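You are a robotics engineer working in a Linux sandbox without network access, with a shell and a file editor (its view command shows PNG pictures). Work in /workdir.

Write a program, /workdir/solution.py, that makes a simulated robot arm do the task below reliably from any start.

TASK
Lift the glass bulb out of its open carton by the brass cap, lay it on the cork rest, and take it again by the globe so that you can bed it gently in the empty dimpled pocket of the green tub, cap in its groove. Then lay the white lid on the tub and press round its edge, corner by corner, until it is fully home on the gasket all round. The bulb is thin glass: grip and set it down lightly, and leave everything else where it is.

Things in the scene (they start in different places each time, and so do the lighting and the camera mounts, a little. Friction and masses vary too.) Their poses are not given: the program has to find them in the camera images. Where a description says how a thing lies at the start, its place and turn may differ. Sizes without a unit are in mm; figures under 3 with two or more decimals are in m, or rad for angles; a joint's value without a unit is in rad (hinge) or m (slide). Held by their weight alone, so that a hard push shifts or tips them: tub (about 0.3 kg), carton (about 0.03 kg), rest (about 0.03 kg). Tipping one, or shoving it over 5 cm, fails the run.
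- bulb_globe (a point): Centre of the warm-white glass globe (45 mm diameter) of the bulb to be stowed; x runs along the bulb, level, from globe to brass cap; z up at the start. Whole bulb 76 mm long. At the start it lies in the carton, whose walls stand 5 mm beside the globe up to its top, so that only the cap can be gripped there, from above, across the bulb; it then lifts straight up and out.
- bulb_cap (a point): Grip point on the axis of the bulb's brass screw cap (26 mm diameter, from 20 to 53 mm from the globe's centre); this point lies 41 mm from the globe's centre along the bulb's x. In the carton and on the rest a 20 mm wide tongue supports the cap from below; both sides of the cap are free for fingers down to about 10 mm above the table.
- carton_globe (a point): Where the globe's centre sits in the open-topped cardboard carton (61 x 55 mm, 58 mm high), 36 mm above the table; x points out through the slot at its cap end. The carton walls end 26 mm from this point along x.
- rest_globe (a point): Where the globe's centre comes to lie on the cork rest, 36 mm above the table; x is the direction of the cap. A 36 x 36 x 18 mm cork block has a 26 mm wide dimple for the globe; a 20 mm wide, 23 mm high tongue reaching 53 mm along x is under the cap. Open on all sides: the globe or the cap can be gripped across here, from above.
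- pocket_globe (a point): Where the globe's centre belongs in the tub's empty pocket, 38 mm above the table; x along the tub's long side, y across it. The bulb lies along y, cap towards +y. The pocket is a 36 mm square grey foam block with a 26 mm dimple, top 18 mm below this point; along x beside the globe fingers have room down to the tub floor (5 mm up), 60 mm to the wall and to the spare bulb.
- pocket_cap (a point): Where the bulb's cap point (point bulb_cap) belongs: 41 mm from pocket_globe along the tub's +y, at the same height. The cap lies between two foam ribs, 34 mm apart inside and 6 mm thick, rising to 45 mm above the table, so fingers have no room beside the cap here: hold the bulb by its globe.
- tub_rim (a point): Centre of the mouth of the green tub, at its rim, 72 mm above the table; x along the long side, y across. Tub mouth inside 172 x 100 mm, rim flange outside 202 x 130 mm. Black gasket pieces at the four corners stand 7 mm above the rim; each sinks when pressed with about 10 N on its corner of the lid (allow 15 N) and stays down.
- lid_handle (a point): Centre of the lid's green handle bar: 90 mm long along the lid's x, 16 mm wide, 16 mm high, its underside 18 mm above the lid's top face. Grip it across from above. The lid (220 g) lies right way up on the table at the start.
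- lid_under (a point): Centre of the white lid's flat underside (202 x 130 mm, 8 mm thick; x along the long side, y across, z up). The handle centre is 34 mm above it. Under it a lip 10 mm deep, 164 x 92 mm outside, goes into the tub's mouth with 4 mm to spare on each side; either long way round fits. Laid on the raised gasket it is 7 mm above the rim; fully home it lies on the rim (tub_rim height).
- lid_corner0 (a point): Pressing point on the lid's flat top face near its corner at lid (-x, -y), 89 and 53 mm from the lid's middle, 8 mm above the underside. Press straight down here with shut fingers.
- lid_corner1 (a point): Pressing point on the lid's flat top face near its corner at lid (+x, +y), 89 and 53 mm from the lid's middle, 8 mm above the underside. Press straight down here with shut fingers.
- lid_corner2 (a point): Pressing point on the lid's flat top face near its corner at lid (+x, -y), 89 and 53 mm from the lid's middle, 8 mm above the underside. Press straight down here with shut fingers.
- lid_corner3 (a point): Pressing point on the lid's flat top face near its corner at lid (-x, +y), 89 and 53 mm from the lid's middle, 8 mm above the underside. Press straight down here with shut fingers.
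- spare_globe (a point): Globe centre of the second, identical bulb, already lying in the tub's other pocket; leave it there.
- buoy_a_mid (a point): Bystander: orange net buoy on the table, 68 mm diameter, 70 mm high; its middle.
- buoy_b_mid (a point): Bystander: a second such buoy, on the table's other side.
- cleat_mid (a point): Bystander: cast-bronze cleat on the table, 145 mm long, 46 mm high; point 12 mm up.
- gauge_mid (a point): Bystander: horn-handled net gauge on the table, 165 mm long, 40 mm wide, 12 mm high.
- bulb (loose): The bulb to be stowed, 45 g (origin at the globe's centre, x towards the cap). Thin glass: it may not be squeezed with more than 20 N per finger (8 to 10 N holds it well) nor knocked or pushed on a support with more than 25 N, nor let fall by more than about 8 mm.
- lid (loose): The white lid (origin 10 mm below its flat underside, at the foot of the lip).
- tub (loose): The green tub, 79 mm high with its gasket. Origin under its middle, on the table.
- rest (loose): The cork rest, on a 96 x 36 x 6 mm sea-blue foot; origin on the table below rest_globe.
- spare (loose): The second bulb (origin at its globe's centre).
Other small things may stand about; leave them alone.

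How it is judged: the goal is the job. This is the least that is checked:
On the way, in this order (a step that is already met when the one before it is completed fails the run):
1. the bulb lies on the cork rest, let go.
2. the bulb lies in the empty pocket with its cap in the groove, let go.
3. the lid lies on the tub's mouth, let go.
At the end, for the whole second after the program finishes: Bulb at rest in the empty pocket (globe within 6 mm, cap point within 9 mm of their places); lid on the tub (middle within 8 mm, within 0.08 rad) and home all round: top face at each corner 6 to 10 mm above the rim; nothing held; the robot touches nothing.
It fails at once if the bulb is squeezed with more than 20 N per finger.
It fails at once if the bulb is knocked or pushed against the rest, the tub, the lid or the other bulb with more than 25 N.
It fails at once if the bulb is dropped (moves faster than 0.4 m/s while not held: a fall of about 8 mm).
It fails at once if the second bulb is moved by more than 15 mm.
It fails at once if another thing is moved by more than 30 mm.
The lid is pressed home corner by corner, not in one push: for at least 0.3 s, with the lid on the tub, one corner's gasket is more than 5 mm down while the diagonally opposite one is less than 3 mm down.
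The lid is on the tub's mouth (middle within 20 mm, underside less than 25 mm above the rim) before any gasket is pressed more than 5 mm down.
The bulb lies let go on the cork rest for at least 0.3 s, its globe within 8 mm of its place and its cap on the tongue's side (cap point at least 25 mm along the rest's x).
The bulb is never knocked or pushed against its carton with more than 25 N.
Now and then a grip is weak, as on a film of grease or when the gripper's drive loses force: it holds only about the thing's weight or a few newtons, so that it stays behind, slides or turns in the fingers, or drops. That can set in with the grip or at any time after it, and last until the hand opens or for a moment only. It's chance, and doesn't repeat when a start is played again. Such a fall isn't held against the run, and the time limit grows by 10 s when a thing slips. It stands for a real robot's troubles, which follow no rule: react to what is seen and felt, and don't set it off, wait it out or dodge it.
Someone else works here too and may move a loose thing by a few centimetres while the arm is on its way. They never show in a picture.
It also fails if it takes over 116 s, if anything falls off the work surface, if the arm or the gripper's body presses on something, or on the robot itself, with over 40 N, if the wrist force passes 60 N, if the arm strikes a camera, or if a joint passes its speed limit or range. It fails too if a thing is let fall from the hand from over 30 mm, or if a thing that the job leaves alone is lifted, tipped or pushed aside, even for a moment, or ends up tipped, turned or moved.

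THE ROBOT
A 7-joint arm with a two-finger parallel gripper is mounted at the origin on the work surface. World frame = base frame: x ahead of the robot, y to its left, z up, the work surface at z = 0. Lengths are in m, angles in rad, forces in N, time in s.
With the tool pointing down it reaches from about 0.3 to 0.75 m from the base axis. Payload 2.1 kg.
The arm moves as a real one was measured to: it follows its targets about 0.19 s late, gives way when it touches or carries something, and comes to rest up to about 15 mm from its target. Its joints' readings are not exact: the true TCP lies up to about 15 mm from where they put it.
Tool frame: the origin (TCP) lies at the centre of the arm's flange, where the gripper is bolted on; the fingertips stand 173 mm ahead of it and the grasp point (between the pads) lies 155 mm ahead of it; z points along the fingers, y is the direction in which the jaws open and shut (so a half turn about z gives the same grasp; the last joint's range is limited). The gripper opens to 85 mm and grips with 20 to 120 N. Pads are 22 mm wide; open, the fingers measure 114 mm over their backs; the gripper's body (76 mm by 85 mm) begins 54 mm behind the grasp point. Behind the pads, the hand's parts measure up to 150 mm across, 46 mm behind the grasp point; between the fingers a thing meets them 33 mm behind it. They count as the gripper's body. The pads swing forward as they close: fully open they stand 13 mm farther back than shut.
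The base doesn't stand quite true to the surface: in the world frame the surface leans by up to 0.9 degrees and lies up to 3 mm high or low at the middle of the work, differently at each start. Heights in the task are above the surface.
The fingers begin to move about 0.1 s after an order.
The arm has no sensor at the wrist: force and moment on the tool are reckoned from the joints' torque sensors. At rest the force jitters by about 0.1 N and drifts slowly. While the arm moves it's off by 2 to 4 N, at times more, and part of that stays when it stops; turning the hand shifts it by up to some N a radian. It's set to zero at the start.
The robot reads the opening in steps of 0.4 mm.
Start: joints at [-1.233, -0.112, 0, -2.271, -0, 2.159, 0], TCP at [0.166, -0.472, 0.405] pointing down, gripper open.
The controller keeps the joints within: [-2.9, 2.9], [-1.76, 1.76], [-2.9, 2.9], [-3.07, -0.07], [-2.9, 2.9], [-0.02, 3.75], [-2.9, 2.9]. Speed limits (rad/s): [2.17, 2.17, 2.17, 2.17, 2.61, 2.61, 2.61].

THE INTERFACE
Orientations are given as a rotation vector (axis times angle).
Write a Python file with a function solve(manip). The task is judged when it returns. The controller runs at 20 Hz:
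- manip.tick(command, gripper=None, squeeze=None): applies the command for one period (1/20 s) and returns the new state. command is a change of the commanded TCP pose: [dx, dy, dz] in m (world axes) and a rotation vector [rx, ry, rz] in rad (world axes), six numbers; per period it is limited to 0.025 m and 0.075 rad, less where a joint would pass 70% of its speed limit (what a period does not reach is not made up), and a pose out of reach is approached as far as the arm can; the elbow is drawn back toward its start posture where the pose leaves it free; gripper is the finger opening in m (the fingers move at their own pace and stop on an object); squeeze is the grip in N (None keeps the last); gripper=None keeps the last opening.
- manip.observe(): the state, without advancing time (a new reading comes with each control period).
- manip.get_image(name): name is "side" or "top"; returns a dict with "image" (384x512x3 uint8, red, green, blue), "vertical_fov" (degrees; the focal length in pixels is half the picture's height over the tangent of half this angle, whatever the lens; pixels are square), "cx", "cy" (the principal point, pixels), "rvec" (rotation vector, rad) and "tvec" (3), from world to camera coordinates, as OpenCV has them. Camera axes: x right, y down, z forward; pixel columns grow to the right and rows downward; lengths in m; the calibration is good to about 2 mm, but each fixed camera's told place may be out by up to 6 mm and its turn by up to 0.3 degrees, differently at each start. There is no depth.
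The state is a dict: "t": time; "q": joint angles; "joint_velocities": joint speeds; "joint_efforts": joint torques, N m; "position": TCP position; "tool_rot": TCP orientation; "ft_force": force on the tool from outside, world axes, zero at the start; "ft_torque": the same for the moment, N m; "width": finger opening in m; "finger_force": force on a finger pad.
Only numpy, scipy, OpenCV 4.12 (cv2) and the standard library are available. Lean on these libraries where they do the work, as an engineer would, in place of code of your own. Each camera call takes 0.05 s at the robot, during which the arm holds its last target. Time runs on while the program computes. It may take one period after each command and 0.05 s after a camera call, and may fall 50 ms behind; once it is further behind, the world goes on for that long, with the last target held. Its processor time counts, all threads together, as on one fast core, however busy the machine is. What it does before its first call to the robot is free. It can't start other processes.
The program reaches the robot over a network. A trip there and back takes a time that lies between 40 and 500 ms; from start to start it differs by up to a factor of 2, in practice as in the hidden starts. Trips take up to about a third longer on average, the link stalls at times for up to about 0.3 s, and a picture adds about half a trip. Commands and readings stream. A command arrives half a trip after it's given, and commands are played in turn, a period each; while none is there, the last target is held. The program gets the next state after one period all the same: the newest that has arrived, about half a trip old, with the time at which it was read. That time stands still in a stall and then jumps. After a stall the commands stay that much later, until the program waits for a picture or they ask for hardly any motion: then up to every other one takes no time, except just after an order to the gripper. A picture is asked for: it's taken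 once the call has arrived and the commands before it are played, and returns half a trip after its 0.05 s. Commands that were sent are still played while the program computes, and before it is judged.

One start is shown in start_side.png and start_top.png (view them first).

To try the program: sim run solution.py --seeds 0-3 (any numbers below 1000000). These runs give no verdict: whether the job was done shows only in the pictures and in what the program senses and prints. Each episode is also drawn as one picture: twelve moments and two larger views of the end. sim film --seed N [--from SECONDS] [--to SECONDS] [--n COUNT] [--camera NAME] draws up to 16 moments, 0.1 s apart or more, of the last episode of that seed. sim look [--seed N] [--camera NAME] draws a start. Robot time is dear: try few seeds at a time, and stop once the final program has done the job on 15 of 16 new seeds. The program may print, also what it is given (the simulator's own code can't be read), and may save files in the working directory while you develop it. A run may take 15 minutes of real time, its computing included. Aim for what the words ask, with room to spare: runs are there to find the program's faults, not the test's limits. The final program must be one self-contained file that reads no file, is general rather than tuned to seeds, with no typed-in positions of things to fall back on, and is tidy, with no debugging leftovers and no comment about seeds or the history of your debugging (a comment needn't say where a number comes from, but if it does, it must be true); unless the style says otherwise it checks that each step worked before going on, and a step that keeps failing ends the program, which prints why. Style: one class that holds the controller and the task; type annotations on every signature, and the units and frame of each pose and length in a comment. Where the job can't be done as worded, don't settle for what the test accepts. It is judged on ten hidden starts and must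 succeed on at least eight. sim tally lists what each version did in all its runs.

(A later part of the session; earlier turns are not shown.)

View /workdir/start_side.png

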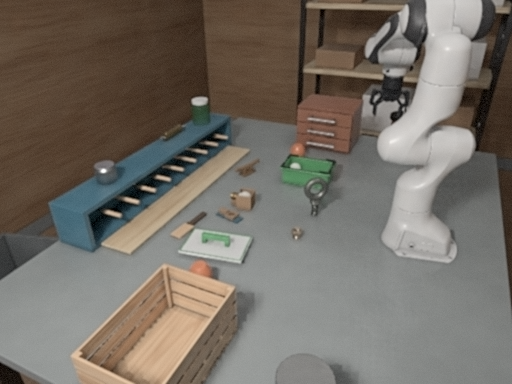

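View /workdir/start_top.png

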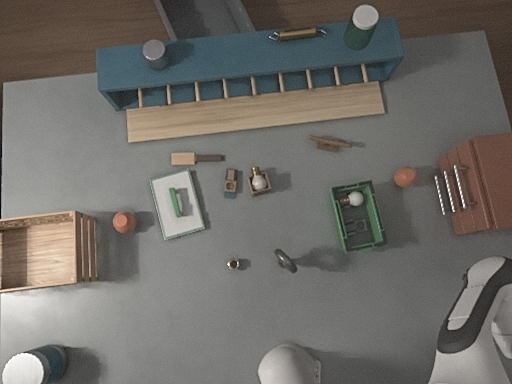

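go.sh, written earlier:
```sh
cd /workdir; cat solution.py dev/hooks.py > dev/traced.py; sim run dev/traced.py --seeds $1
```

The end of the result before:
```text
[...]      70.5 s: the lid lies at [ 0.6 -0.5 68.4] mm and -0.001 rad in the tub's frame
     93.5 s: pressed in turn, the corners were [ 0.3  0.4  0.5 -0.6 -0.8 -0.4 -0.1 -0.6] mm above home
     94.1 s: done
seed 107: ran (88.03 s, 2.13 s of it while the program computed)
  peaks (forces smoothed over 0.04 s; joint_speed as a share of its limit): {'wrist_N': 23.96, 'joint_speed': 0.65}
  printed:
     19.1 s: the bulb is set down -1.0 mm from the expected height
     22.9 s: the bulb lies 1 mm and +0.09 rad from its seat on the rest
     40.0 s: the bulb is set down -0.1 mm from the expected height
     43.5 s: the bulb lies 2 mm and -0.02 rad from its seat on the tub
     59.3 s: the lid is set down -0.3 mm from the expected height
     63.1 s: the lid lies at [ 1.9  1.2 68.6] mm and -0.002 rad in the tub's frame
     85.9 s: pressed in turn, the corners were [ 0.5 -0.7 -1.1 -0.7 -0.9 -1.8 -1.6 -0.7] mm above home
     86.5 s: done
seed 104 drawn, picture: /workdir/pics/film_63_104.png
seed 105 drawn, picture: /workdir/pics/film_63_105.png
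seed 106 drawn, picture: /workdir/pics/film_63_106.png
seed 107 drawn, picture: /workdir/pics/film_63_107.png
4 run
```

```bash
cd /workdir && sim film --seed 106 --from 18 --to 30 --n 16 --camera side && python - <<'EOF'
import cv2,glob
im=cv2.imread('/workdir/pics/part_0_106.png') if glob.glob('/workdir/pics/part_0_106.png') else cv2.imread(sorted(glob.glob('/workdir/pics/part*106*'))[-1]);print(im.shape)
EOF
ls -t pics | head -2
```

```text
picture: /workdir/pics/part_1_106.png
(900, 1200, 3)
part_1_106.png
film_63_107.png
```

```bash
cd /workdir && python - <<'EOF'
import cv2,numpy as np
im=cv2.imread('pics/part_1_106.png');T=[im[r*225:(r+1)*225,c*300:(c+1)*300] for r in range(4) for c in range(4)]
T=[np.vstack([cv2.resize(t[:14,:90],(450,40)),cv2.resize(t[75:150,90:180],None,fx=5,fy=5,interpolation=cv2.INTER_CUBIC)]) for t in T]
cv2.imwrite('/tmp/a.png',np.vstack([np.hstack(T[i:i+4]) for i in range(0,16,4)]))
EOF
```

View /tmp/a.png

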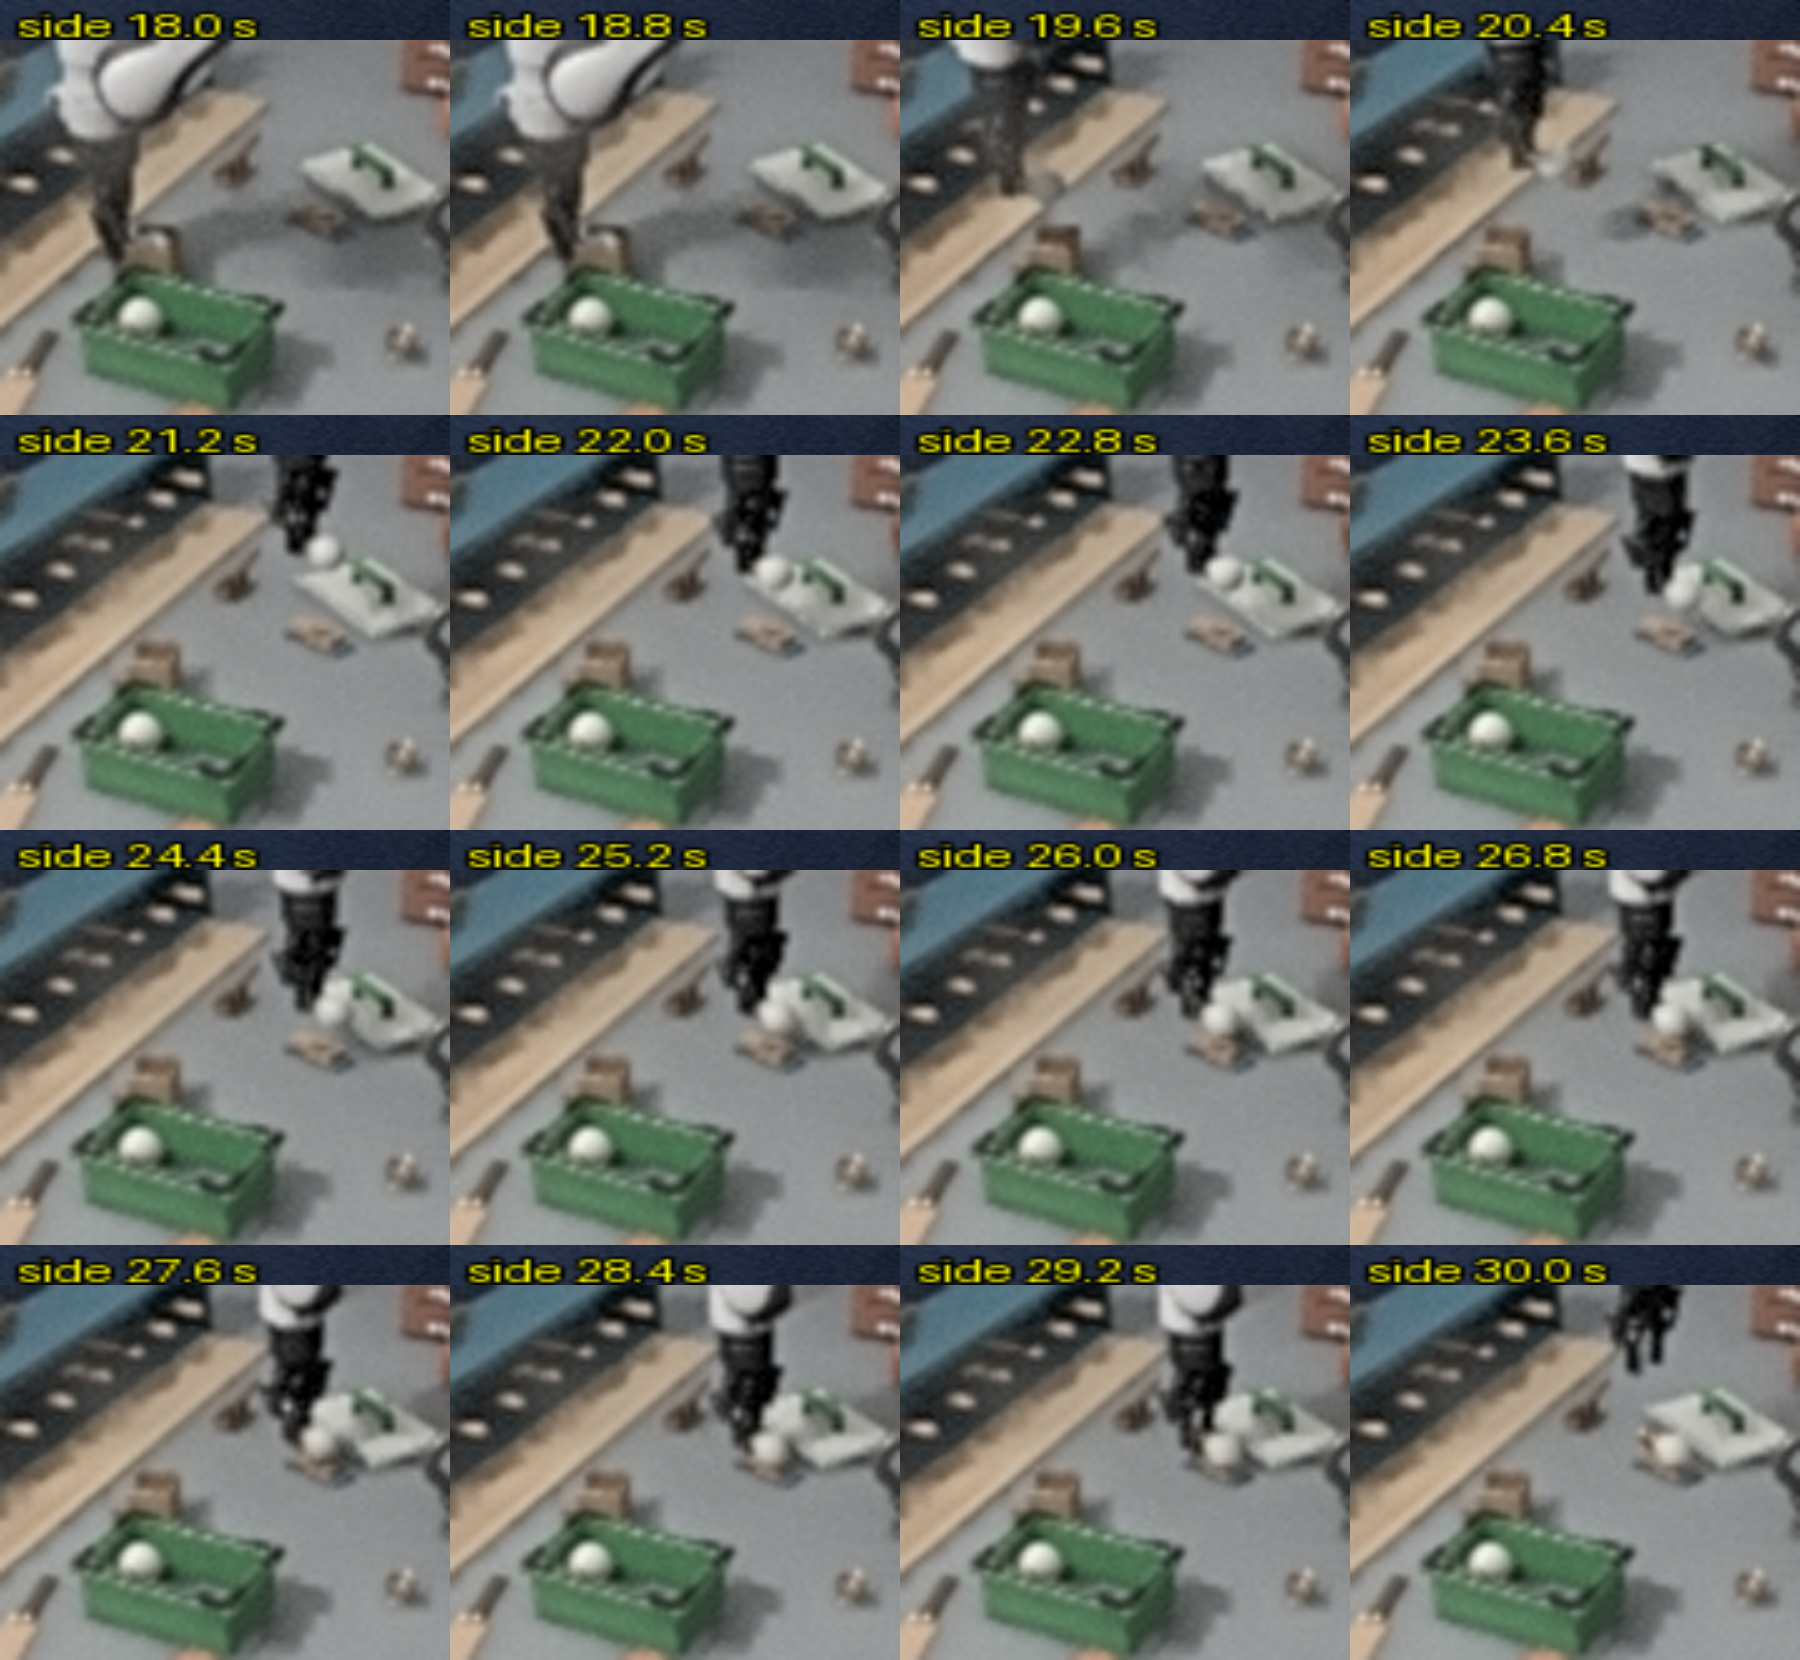

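```bash
cd /workdir && cp dev/logs/7969.pkl dev/logs/h_7969.pkl; bash dev/go.sh 106 "'stop':24" | grep -v "File\|~\|\^\|^ *$"
```

```text
seed 106: ran (25.56 s, 1.06 s of it while the program computed)
  peaks (forces smoothed over 0.04 s; joint_speed as a share of its limit): {'wrist_N': 1.92, 'joint_speed': 0.5}
  printed:
     10.8 s: on a second look the carton is 1 mm from where it was
     22.1 s: the bulb has drooped by 1.0 rad and slid by 10 mm
    ove(aim, 0.06)
        self.tick(np.r_[radius * np.cos(bearing), radius * np.sin(bearing), others])
        self.state = self.manip.tick(command, self.opening, self.squeeze)
        if r['t']>_INJECT.get('stop',1e9) or s.n>_INJECT.get('grips',99): raise KeyError('stop')
    KeyError: 'stop'
    log 6374
seed 106 drawn, picture: /workdir/pics/film_64_106.png
1 run
```

```bash
cd /workdir && wc -l solution.py && cat solution.py | sed -n 1,480p
```

```bash
cd /workdir && cat solution.py | sed -n 481,1100p
```

```bash
cd /workdir && cat dev/pic.py dev/t3.py dev/go.sh; ls dev/logs; sim tally
```

```text
1420 solution.py
"""Stow a glass bulb in a tub by way of a cork rest, then press the tub's lid home.

Things are found by drawing simple models of them and comparing these with the pictures. One Kalman
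filter holds their poses together with the errors of the joint readings, of the cameras' told poses
and of the table's plane, so that the hand and the things are known in one frame.

Units: m, rad, N and s; pixels (px) in pictures; only the drawn models are built in mm.
Frames: world (the robot's base); table (the world, tilted and raised onto the work surface); tool
(at the flange, z along the fingers, y along the jaws' travel); each thing's own, as in the task.
A "pose" is a 4x4 matrix (m); "q" is a set of joint readings (rad); a "plate" is a picture of the scene
without the arm. An "aim" is (x, y, z, lean, pitch, yaw) in the table frame: the place (m) of the pinch
point, and the turn (rad) about x, y and z from a hand that points down with its tool x along +x.
"""
from functools import partial
from itertools import product
from operator import itemgetter
from types import SimpleNamespace as Record
from typing import Any, Callable, Optional, Sequence

import cv2
import numpy as np
from scipy import sparse
from scipy.linalg import block_diag
from scipy.spatial import cKDTree
from scipy.spatial.transform import Rotation

Array = np.ndarray
Face = tuple[Array, Array, str]  # corners (mm, the thing's frame), outward normal, paint
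Box = tuple[int, int, int, int]  # left, top, width, height (px)

# ---------------------------------------------------------------- the arm
PERIOD = 0.05  # s
# Modified Denavit-Hartenberg rows (a in m, d in m, alpha in rad); the last frame is the tool's.
LINKS = ((0, 0.333, 0), (0, 0, -np.pi / 2), (0, 0.316, np.pi / 2), (0.0825, 0, np.pi / 2),
         (-0.0825, 0.384, -np.pi / 2), (0, 0, np.pi / 2), (0.088, 0.107, np.pi / 2))
JOINT_STEP = 0.62 * PERIOD * np.array([2.17] * 4 + [2.61] * 3)  # rad a period; the robot cuts at 70%
# The arm acts as a spring and damper on each joint plus one at the flange, against dry friction.
JOINT_SPRING = np.diag([40.0, 30, 50, 25, 35, 25, 10])  # N m/rad
JOINT_DAMPER = np.diag([4.0, 6, 5, 5, 3, 2, 1])  # N m s/rad
TOOL_SPRING = np.diag([400.0] * 3 + [15.0] * 3)  # N/m, N m/rad
TOOL_DAMPER = np.diag([37.0] * 3 + [2.0] * 3)  # N s/m, N m s/rad
JOINT_INERTIA = np.diag([0.7, 0.55, 0.1, 0.03, 0, 0, 0])  # kg m^2
TOOL_MASS = np.diag([2.8] * 3 + [0.0] * 3)  # kg
FRICTION = np.array([0.6, 0.88, 0.75, 0.7, 0.82, 0.73, 0.29])  # N m
TORQUE_BIAS = np.array([0.0, -0.35, 0.0, -0.52, 0.09, -0.12, 0.05])  # N m
ELBOW_PULL = 0.026 * np.array([0, 1, 1, 1, 1, 1, 0])  # share of the way to the start posture, a period
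TRIMMED, UNTRIMMED = (1,) * 6, (0,) * 6  # which parts of an aim get integral action: none in contact
# Capsules that cover the arm in a picture: frame's index, both ends (m, that frame), radius (m).
ARM_HULL = ((2, (0, 0, -0.32), (0, 0, -0.08), 0.075), (2, (0, 0, -0.08), (0.08, 0.04, 0), 0.075),
            (3, (0, 0, -0.05), (0, 0, 0.05), 0.07), (3, (0, 0, 0.03), (-0.0825, 0.1, 0), 0.07),
            (4, (0, 0, -0.27), (0, 0.02, -0.19), 0.063), (4, (0, 0.055, -0.18), (0, 0.095, -0.01), 0.043),
            (4, (0, 0.078, 0), (0, -0.01, 0), 0.058), (5, (0, 0, 0.01), (0.088, 0, 0), 0.052),
            (6, (0, 0, -0.15), (0, 0, -0.03), 0.048), (6, (0.02, 0.055, -0.025), (0.055, 0.02, -0.025), 0.025),
            (6, (0.04, 0.075, -0.022), (0.075, 0.04, -0.022), 0.016))

# ---------------------------------------------------------------- the job
PINCH = 0.162  # m along tool z: bulb held near the fingertips, which keeps the knuckles above the rims
FINGERTIP = 0.173  # m along tool z, fingers shut
# Grips on the bulb (m): distance along it from the globe's centre, its size there, and the opening to come with.
BY_CAP, BY_GLOBE = Record(along=0.043, size=0.026, opening=0.042), Record(along=0.0, size=0.045, opening=0.059)
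CAP_END = 0.048  # m from the globe's centre: where a drooping cap first meets its support
HANDLE_GRIP = 0.039  # m above the lid's origin: 5 mm under the middle of the bar
SEATS = {"carton": (0, 0, 0.036, 0), "rest": (0, 0, 0.036, 0),  # globe's x, y, z (m) and the bulb's yaw
         "tub": (-0.0268, -0.015, 0.038, np.pi / 2)}  # (rad), in the frame of the thing that bears it
SPARE = (0.0584, -0.015, 0.038)  # m, tub frame
TUB_MOUTH = (0.086, 0.05)  # m, half its length and width
LID_RAISED = 0.069  # m, the lid's origin above the table when it lies on the raised gasket
LID_HOME_TOP = 0.080  # m, the lid's top face above the table when it is home
CORNERS = ((-0.088, -0.052), (0.088, -0.052), (0.088, 0.052), (-0.088, 0.052))  # m, tub frame, in a round
# Heights of the pinch point above the table (m). In transit even a dangling bulb clears the tub, or the carton.
CARRY, OVER_CARTON = 0.16, 0.135
HOVER = dict(bulb=0.1, rest=0.11, tub=0.135, lid=0.145)  # last look before gripping the bulb or laying something down
LEAST_SQUEEZE, LID_SQUEEZE, BULB_FORCE = 20.0, 50.0, 10.0  # N on each finger
PAD_STIFFNESS = 16000.0  # N on each finger, at most, per m that the ordered opening is too small
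PRESS_FORCE = 16.0  # N on a corner of the lid
WORK_AREA = (0.24, 0.80, -0.52, 0.52)  # m, table frame: x and y range in which things are looked for
EVERYTHING = ((0.52, 0, 0), 0.35)  # m, table frame: centre and radius of a disc that holds all the things
SWING = 0.52  # m from the base's axis: the circle on which the hand swings past the things
NUDGE = 0.06  # m, how far a thing may have been moved since it was last seen
ATTEMPTS = 4
LATE = 109.0  # s, after which there is no time to press another corner

# ---------------------------------------------------------------- the filter's state
JOINTS, TABLE = slice(0, 7), slice(7, 10)  # reading errors (rad); the table's height (m) and lean (rad)
# Each of these has a shift (m) and a rotation vector (rad), in its own frame.
SLOTS = {name: slice(10 + 6 * i, 16 + 6 * i)
         for i, name in enumerate(("top", "side", "carton", "rest", "tub", "lid", "bulb"))}
# Standard deviations at the start (m, rad), in the same order.
PRIOR = np.r_[[0.004] * 7, 0.002, 0.008, 0.008, ([0.003] * 3 + [0.0025] * 3) * 2, np.zeros(30)]
USUAL_ERRORS = (-0.002, 0.0025, 0.0035, -0.0065, 0.0195, -0.007, -0.017)  # rad, the reading errors' mean
UPRIGHT = (0.03, 0.03, 0, 0, 0, 0.2)  # m and rad, own frame: doubt about a level thing that is roughly found

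# ---------------------------------------------------------------- the pictures
OVERSAMPLE = 4
# Each camera's blur (px), sharpening gain, sharpening radius (px) and colour blur (px).
LENS = {"top": (0.67, 0.6, 1.05, 1.7), "side": (0.88, 0.28, 2.1, 1.75)}
# Rough colours of level faces, as multiples of the table's red, green and blue; upright ones are darker.
PAINTS = dict(white=(1.8, 1.8, 1.72), face=(1.47, 1.45, 1.4), trim=(1, 1.1, 0.98), handle=(0.85, 1.1, 0.85),
              rim=(0.85, 1.08, 0.85), groove=(0.25, 0.35, 0.25), wall=(0.92, 1.35, 0.95), inside=(0.75, 1.1, 0.78),
              floor=(0.5, 0.53, 0.5), foam=(0.68, 0.69, 0.67), gasket=(0.33, 0.38, 0.33), foot=(0.52, 0.65, 0.72),
              cork=(1.28, 1.08, 0.92), dimple=(0.88, 0.7, 0.57), card=(1.3, 1.13, 0.98), shade=(0.5, 0.4, 0.3),
              glass=(1.62, 1.56, 1.48), brass=(1.4, 1.17, 0.85), link=(0.5, 0.5, 0.5), pad=(0.6, 0.6, 0.6),
              drum=(0.5, 0.5, 0.5), flange=(2, 2, 2))
OUTLINE = dict(carton=0.045, rest=0.018, tub=0.07, lid=0.018, bulb=0.0)  # m, a thing's outline above its origin


# ================================================================ geometry
def pose(shift: Sequence[float] = (0, 0, 0), turn: Sequence[float] = (0, 0, 0)) -> Array:
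    """The pose with this origin and this rotation vector."""
    matrix = np.eye(4)
    matrix[:3, :3] = cv2.Rodrigues(np.array(turn, float))[0]
    matrix[:3, 3] = shift
    return matrix


def level(x: float, y: float, z: float, yaw: float) -> Array:
    """A pose that is turned about z only."""
    return pose((x, y, z), (0, 0, yaw))


def apply(frame: Array, points: Any) -> Array:
    """Points given in a frame, expressed in that frame's parent."""
    return np.asarray(points) @ frame[:3, :3].T + frame[:3, 3]


def twist(start: Array, end: Array) -> Array:
    """Shift (m) and rotation vector (rad), in the parent's axes, from one pose to another."""
    return np.r_[end[:3, 3] - start[:3, 3], Rotation.from_matrix(end[:3, :3] @ start[:3, :3].T).as_rotvec()]


def heading(frame: Array) -> float:
    """Direction of a pose's x axis about its parent's z (rad)."""
    return float(np.arctan2(frame[1, 0], frame[0, 0]))


def wrap(angle: float, period: float = 2 * np.pi) -> float:
    """The equivalent angle (rad) nearest to zero."""
    return (angle + period / 2) % period - period / 2


def off_radial(point: Array, yaw: float) -> float:
    """Angle (rad) between a yaw and the line from the base to a point; the last joint makes it up."""
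    return wrap(yaw - np.arctan2(point[1], point[0]))


def aim_at(point: Sequence[float], yaw: float, lean: float = 0.0) -> Array:
    """The aim at a point (m, table frame), with the yaw counted so that the last joint stays in range."""
    return np.r_[point, lean, 0, np.arctan2(point[1], point[0]) + off_radial(np.asarray(point), yaw)]


def at_height(aim: Array, height: float) -> Array:
    """The same aim at another height (m above the table)."""
    return np.r_[aim[:2], height, aim[3:]]


def aim_pose(aim: Array) -> Array:
    """The tool's pose in the table frame."""
    turn = Rotation.from_euler("xyz", aim[3:]).as_rotvec()
    return pose(aim[:3], turn) @ pose((0, 0, PINCH), (np.pi, 0, 0))


def pose_aim(tool: Array) -> Array:
    """The aim for a tool pose in the table frame."""
    lean, pitch, yaw = Rotation.from_matrix(tool[:3, :3] * (1, -1, -1)).as_euler("xyz")
    return aim_at(apply(tool, (0, 0, PINCH)), yaw, lean) + (0, 0, 0, 0, pitch, 0)


def link_frames(q: Array) -> list[Array]:
    """Poses of the seven links in the world frame."""
    frames, frame = [], np.eye(4)
    for (a, d, alpha), c, s in zip(LINKS, np.cos(q), np.sin(q)):
        ca, sa = np.cos(alpha), np.sin(alpha)
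        frame = frame @ np.array([[c, -s, 0, a], [s * ca, c * ca, -sa, -sa * d],
                                  [s * sa, c * sa, ca, ca * d], [0, 0, 0, 1]])
        frames.append(frame)
    return frames


def jacobian(frames: list[Array]) -> Array:
    """The flange's velocity and rate of turn (world axes) per joint speed."""
    axes, origins = np.array(frames)[:, :3, 2], np.array(frames)[:, :3, 3]
    return np.hstack([np.cross(axes, origins[-1] - origins), axes]).T


# ================================================================ models (mm, each in its own frame)
def circle(radius: float, count: int) -> Array:
    angles = np.arange(count) * 2 * np.pi / count
    return radius * np.c_[np.cos(angles), np.sin(angles), np.zeros(count)]


def prism(ring: Any, shift: Sequence[float], paint: str) -> list[Face]:
    """A convex ring swept along a vector: first both ends, then the sides."""
    ring = np.asarray(ring, float)
    far = ring + shift
    middle = (ring.mean(0) + far.mean(0)) / 2
    faces = []
    for corners in [ring, far] + [np.array([ring[i - 1], ring[i], far[i], far[i - 1]]) for i in range(len(ring))]:
        normal = np.cross(corners[1] - corners[0], corners[2] - corners[1])
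        faces.append((corners, normal / np.linalg.norm(normal) * np.sign(normal @ (corners[0] - middle)), paint))
    return faces


def box(x0: float, x1: float, y0: float, y1: float, z0: float, z1: float, paint: str) -> list[Face]:
    return prism([(x0, y0, z0), (x1, y0, z0), (x1, y1, z0), (x0, y1, z0)], (0, 0, z1 - z0), paint)


def patch(x0: float, x1: float, y0: float, y1: float, z: float, paint: str) -> list[Face]:
    """A rectangle that faces up."""
    return box(x0, x1, y0, y1, z - 1, z, paint)[1:2]


def hollow(x0: float, x1: float, y0: float, y1: float, z0: float, z1: float, paint: str) -> list[Face]:
    """The four inner walls of a box."""
    return [(corners, -normal, paint) for corners, normal, _ in box(x0, x1, y0, y1, z0, z1, paint)[2:]]


def dimple(x: float, y: float, z: float, paint: str) -> list[Face]:
    return [(circle(13.2, 12) + (x, y, z), np.array([0.0, 0, 1]), paint)]


def lathe(profile: Sequence[tuple[float, float]], count: int, paint: str) -> list[Face]:
    """A surface turned about z from (z, radius) pairs."""
    rings = [circle(radius, count) + (0, 0, z) for z, radius in profile]
    faces = []
    for low, high in zip(rings, rings[1:]):
        for i in range(count):
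            corners = np.array([low[i - 1], low[i], high[i], high[i - 1]])
            normal = np.cross(corners[2] - corners[0], corners[3] - corners[1])
            faces.append((corners, normal / np.linalg.norm(normal), paint))
    return faces


def placed(faces: list[Face], frame: Array) -> list[Face]:
    return [(apply(frame, corners), frame[:3, :3] @ normal, paint) for corners, normal, paint in faces]


def model(faces: list[Face]) -> Record:
    """Pack faces, listed from back to front, for drawing; the points come out in m.

    Row 0 of the tables stands for the background. A paint's colour may vary linearly with the normal.
    """
    paints = sorted({paint for _, _, paint in faces})
    shading = np.zeros((len(faces) + 1, len(paints), 4), np.float32)
    for row, (_, normal, paint) in enumerate(faces, 1):
        shading[row, paints.index(paint)] = (1, *normal)
    colours = [(*np.multiply(PAINTS[paint], 0.65 + 0.35 * abs(normal[2])), 1) for _, normal, paint in faces]
    return Record(points=np.vstack([corners for corners, _, _ in faces]) / 1000,
                  starts=np.cumsum([0] + [len(corners) for corners, _, _ in faces]),
                  normals=np.array([normal for _, normal, _ in faces]),
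                  shading=shading.reshape(len(shading), -1),
                  colours=np.float32([(1, 1, 1, 0)] + colours))


def skin(shape: Record) -> Array:
    """Points (m, its own frame) that cover a shape's surface at most 5 mm apart."""
    grids = []
    for start in shape.starts[:-1]:
        a, b, c, d = shape.points[start:start + 4]
        u, v = (np.linspace(0, 1, 2 + int(np.linalg.norm(corner - a) / 0.005))[:, None] for corner in (b, d))
        grids.append(((1 - v[:, None]) * (a + u * (b - a)) + v[:, None] * (d + u * (c - d))).reshape(-1, 3))
    return np.vstack(grids)


def bulb_faces() -> list[Face]:
    glass = [(-22.7 * np.cos(a), 22.7 * np.sin(a) + 0.01) for a in np.linspace(0, 2, 6)] + [(24.2, 12.3)]
    faces = lathe([(24.2, 12.3), (47, 12.3), (53, 6), (53.1, 0.01)], 14, "brass") + lathe(glass, 14, "glass")
    return placed(faces, pose(turn=(0, np.pi / 2, 0)))


def carton_faces() -> list[Face]:
    """The carton with the bulb in it."""
    faces = patch(-27, 22.3, -26.7, 26.7, 3, "shade") + hollow(-27, 22.3, -26.7, 26.7, 3, 58, "shade")
    faces += box(25, 45, -10, 10, 0, 23, "card") + placed(bulb_faces(), pose((0, 0, 36)))
    faces += [face for face in box(-29.8, 25, -29.4, 29.4, 0, 58, "card")[2:] if face[1][0] < 0.5]
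    faces += patch(-29.8, -27, -29.4, 29.4, 58, "card")
    for s in (-1, 1):
        faces += patch(-29.8, 25, s * 26.7, s * 29.4, 58, "card") + patch(22.3, 25, s * 16.4, s * 29.4, 58, "card")
    return faces


def rest_faces() -> list[Face]:
    return (box(-36, 60, -18, 18, 0, 6, "foot") + box(18.5, 53, -10, 10, 6, 18, "cork")
            + box(-18, 18, -18, 18, 6, 18, "cork") + dimple(0, 0, 18, "dimple")
            + box(18.5, 53, -10, 10, 18, 23, "cork"))


def tub_faces() -> list[Face]:
    """The tub with the spare bulb in it."""
    faces = patch(-86, 86, -50, 50, 5, "floor") + hollow(-86, 86, -50, 50, 5, 72, "inside")
    for x, y in 1000 * np.array([SEATS["tub"][:2], SPARE[:2]]):
        faces += box(x - 10, x + 10, y + 20, y + 53, 5, 25, "foam") + box(x - 18, x + 18, y - 18, y + 18, 5, 20, "foam")
        faces += dimple(x, y, 20, "floor")
        faces += box(x - 23, x - 17, y + 25, y + 53, 5, 45, "foam") + box(x + 17, x + 23, y + 25, y + 53, 5, 45, "foam")
    faces += placed(bulb_faces(), level(*(1000 * np.array(SPARE)), np.pi / 2))
    faces += box(-89, 89, -53, 53, 0, 68.6, "wall")[2:] + box(-101, 101, -65, 65, 68.6, 72, "rim")[2:]
    for s in (-1, 1):
        faces += patch(s * 86, s * 101, -65, 65, 72, "rim") + patch(-101, 101, s * 50, s * 65, 72, "rim")
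    for s in (-1, 1):
        faces += patch(-54, 54, s * 56, s * 60, 72, "groove") + patch(s * 92, s * 96, -18, 18, 72, "groove")
    for s, t in ((-1, -1), (-1, 1), (1, -1), (1, 1)):
        faces += box(s * 58.8, s * 97.8, t * 53.4, t * 61.8, 72, 79, "gasket")
        faces += box(s * 89.4, s * 97.8, t * 22.8, t * 61.8, 72, 79, "gasket")
    return faces


def lid_faces() -> list[Face]:
    return (box(-82, 82, -46, 46, 0, 10, "white")[2:] + box(-101, 101, -65, 65, 10, 18, "white")
            + patch(-100, 100, -64, 64, 18, "trim") + patch(-94.4, 94.4, -58.4, 58.4, 18, "face")
            + box(-45, -29, -9, 9, 18, 36, "handle") + box(29, 45, -9, 9, 18, 36, "handle")
            + box(-45, 45, -8, 8, 36, 52, "handle"))


def bar(start: Array, end: Array, thick: float, wide: float, overhang: float) -> list[Face]:
    """A finger link between two (y, z) points of the tool frame."""
    along = (end - start) / np.linalg.norm(end - start)
    side = np.array([-along[1], along[0]]) * thick / 2
    start, end = start - along * overhang, end + along * overhang
    return prism([(-wide / 2, *p) for p in (start + side, end + side, end - side, start - side)], (wide, 0, 0), "link")


def finger_faces(opening: float, side: float) -> list[Face]:
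    """The finger on one side (sign of tool y) at an opening in m, in the tool frame: a parallel linkage."""
    inner, outer = np.array([13.2, 71.7]), np.array([30.6, 65.7])
    swing = np.arcsin((500 * opening - 5.7) / 57.5)
    knuckle = inner + 57.5 * np.array([np.sin(swing), np.cos(swing)])
    crank = outer + 32.1 * np.array([np.cos(0.508 - swing), np.sin(0.508 - swing)])
    heel = knuckle + (18, -6.5)
    finger = (bar(outer, crank, 4.5, 11, 1.5) + bar(crank, heel, 9.3, 20.6, 1.2) + bar(inner, knuckle, 9.1, 28.6, -6)
              + bar(knuckle, heel, 8.3, 17.3, 1)
              + box(-11, 11, knuckle[0] - 7.5, knuckle[0] + 0.7, knuckle[1] + 2.2, knuckle[1] + 40.1, "pad"))
    return finger if side > 0 else placed(finger, pose(turn=(0, 0, np.pi)))


def hand_faces(opening: float) -> list[Face]:
    """The gripper at an opening in m, in the tool frame."""
    return (finger_faces(opening, 1) + finger_faces(opening, -1) + box(-9.5, 9.5, -34.7, 34.7, 40, 96.7, "link")
            + lathe([(-8.5, 0.01), (-8.4, 35.7), (43.2, 35.7), (45.2, 31.2)], 20, "drum")
            + lathe([(-18, 24), (-8.4, 39.5)], 20, "flange"))


MODELS = dict(carton=model(carton_faces()), rest=model(rest_faces()), tub=model(tub_faces()),
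              lid=model(lid_faces()), bulb=model(bulb_faces()))
SKINS = {name: skin(MODELS[name]) for name in ("carton", "rest", "tub", "lid")}
# Edge of the dark disc on top of the wrist (m, in the tool frame with the last joint at zero).
WRIST_DISC = apply(pose((0.0012, 0.002, -0.1778), (0, -0.246, 0)), circle(1, 48) * (0.0342, 0.033, 0))


# ================================================================ drawing and comparing
# A view has: name; frame (pose of the table frame in the camera's); focal and centre (px); image;
# tone (the bare table's colour at each pixel); first (the picture at the start); plate; q.
def project(view: Record, points: Any) -> Array:
    """Pixels of points given in the table frame (m)."""
    seen = apply(view.frame, points)
    return view.focal * seen[..., :2] / seen[..., 2:] + view.centre


def window(view: Record, points: Array, margin: int) -> Box:
    """The part of the picture round some points (m, table frame)."""
    pixels, size = project(view, points), np.array(view.image.shape[1::-1])
    low = np.clip(np.floor(pixels.min(0)) - margin, 0, size - 8).astype(int)
    high = np.clip(np.ceil(pixels.max(0)) + margin + 1, low + 8, size).astype(int)
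    return (*low.tolist(), *(high - low).tolist())


def crop(image: Array, area: Box) -> Array:
    return image[area[1]:area[1] + area[3], area[0]:area[0] + area[2]].astype(np.float32)


def blur(image: Array, sigma: float) -> Array:
    return cv2.GaussianBlur(image, (0, 0), sigma).reshape(image.shape)


def draw(view: Record, shape: Record, where: Array, area: Box, values: Array) -> Array:
    """Picture of a shape at a pose (table frame), each face filled with its row of values."""
    left, top, width, height = area
    eye = np.linalg.inv(view.frame @ where)[:3, 3]
    pixels = (project(view, apply(where, shape.points)) - (left, top) + 0.5) * OVERSAMPLE - 0.5
    corners = np.rint(16 * pixels).astype(np.int32)
    faces = np.zeros((height * OVERSAMPLE, width * OVERSAMPLE), np.uint16)
    for i in np.flatnonzero(((eye - shape.points[shape.starts[:-1]]) * shape.normals).sum(1) > 0):
        cv2.fillConvexPoly(faces, corners[shape.starts[i]:shape.starts[i + 1]], int(i) + 1, cv2.LINE_8, 4)
    columns = faces.reshape(height, OVERSAMPLE, width, OVERSAMPLE).transpose(0, 2, 1, 3).ravel().astype(np.int32)
    cover = sparse.csr_matrix((np.full(columns.size, OVERSAMPLE ** -2.0, np.float32), columns,
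                               np.arange(0, columns.size + 1, OVERSAMPLE ** 2, dtype=np.int32)),
                              shape=(height * width, len(values)))
    return (cover @ values).reshape(height, width, -1)


def silhouette(view: Record, shape: Record, where: Array) -> Array:
    """The pixels that a shape at a pose (table frame) covers or blurs."""
    area = left, top, width, height = window(view, apply(where, shape.points), 3)
    covered = np.zeros(view.image.shape[:2], bool)
    cover = blur(draw(view, shape, where, area, shape.colours[:, 3:]), 1)[..., 0]
    covered[top:top + height, left:left + width] = cover > 0.06
    return covered


def table_tone(view: Record) -> Array:
    """The bare table's colour at each pixel: a smooth surface fitted robustly over the work area."""
    x0, x1, y0, y1 = WORK_AREA
    size = view.image.shape[1::-1]
    samples = project(view, np.mgrid[x0:x1:0.012, y0:y1:0.012, 0:1].reshape(3, -1).T)
    samples = np.clip(samples, 0, np.array(size) - 1).astype(int)
    colours = view.image[samples[:, 1], samples[:, 0]].astype(float)
    low, high = samples.min(0), samples.max(0)

    def terms(pixels: Array) -> Array:
        u, v = np.moveaxis(2 * np.clip((pixels - low) / (high - low), 0, 1) - 1, -1, 0)
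        return np.stack([u ** i * v ** j for i in range(3) for j in range(3 - i)], -1)

    basis, bare = terms(samples), np.median(colours, 0)
    for _ in range(4):
        odd = np.log((colours + 5) / (bare + 5))
        weight = 1 / (1 + (odd.mean(1) / 0.12) ** 2 + odd.var(1) / 0.03 ** 2)[:, None]
        factors = np.linalg.lstsq(basis * weight, colours * weight, rcond=None)[0]
        bare = np.maximum(basis @ factors, 10)
    coarse = terms(np.mgrid[4:size[0]:8, 4:size[1]:8].T) @ factors
    return cv2.resize(np.clip(coarse, 0.7 * bare.min(0), bare.max(0)).astype(np.float32), size)


def shaded_tone(view: Record) -> Array:
    """The table's tone, darkened where the picture shows broad shadows."""
    light = cv2.medianBlur(np.uint8(np.clip(100 * view.image.sum(2) / view.tone.sum(2), 55, 100)), 31)
    return view.tone * np.float32(light[..., None] / 100)


def features(colours: Array) -> Array:
    """Lightness, redness and greenness of colours given as multiples of the table's."""
    red, green, blue = np.moveaxis(np.log(colours + 0.25), -1, 0)
    return np.dstack([0.8 * (red + green + blue) - 0.54, 6 * (red - blue), 8 * green - 4 * (red + blue)])


def search(view: Record, shape: Record, poses: list[Array], reach: int, free: Array, new: bool) -> Record:
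    """Coarse search: which of the poses (table frame), shifted by up to reach px, suits the picture best.

    Only free pixels count. The score, at most about 1, is a correlation that disregards how much light falls
    on the place; with new set, it is how much better the shape explains the picture than the plate does.
    Gives the score, the pose's index and the shift (px).
    """
    points = np.vstack([apply(where, shape.points[::5]) for where in poses])
    inner, area = window(view, points, 4), window(view, points, 4 + reach)
    size = (cv2.getOptimalDFTSize(area[3]), cv2.getOptimalDFTSize(area[2]))

    def spectra(layers: Array) -> list[Array]:
        padded = np.zeros((layers.shape[2], *size), np.float32)
        padded[:, :layers.shape[0], :layers.shape[1]] = np.moveaxis(layers, 2, 0)
        return [cv2.dft(layer) for layer in padded]

    def correlate(scene: list[Array], pattern: list[Array]) -> Array:
        sums = cv2.idft(sum(cv2.mulSpectrums(a, b, 0, conjB=True) for a, b in zip(scene, pattern)),
                        flags=cv2.DFT_SCALE | cv2.DFT_REAL_OUTPUT)
        return sums[:area[3] - inner[3] + 1, :area[2] - inner[2] + 1]

    tone = crop(view.tone, area)
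    seen = features(crop(view.image, area) / tone)
    energy = (seen ** 2).sum(2)
    if new:
        energy -= np.minimum(((seen - features(crop(view.plate, area) / tone)) ** 2).sum(2), 2.5)
    scene = spectra(np.dstack([seen, energy, np.ones_like(energy)]) * crop(free, area)[..., None])
    found = []
    for index, where in enumerate(poses):
        drawn = blur(draw(view, shape, where, inner, shape.colours), 0.7)
        wanted = features(drawn[..., :3])
        weight = drawn[..., 3:] ** 2 if new else np.minimum(3 * blur(drawn[..., 3:].copy(), 1.2), 1)
        weight /= weight.sum() + 1e-6
        wanted[..., 0] -= 0 if new else (wanted[..., :1] * weight).sum()
        power = (wanted ** 2).sum(2, keepdims=True)
        total = (weight * power).sum() + 1e-6
        if new:
            scores = correlate(scene, spectra(np.dstack([2 * wanted, -np.ones_like(power), -power]) * weight)) / total
        else:
            *pattern, cover = spectra(np.dstack([wanted * weight, weight]))
            spread = correlate(scene[3:], [cover]) - correlate(scene, [cover]) ** 2
            scores = correlate(scene, pattern) / np.sqrt(total * (np.abs(spread) + 0.1 * total))
        _, score, _, corner = cv2.minMaxLoc(scores)
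        found.append(Record(score=score, index=index, shift=np.add(corner, area[:2]) - inner[:2]))
    return max(found, key=lambda match: match.score)


def search_table(view: Record, name: str, bounds: Sequence[float], height: float, free: Array,
```

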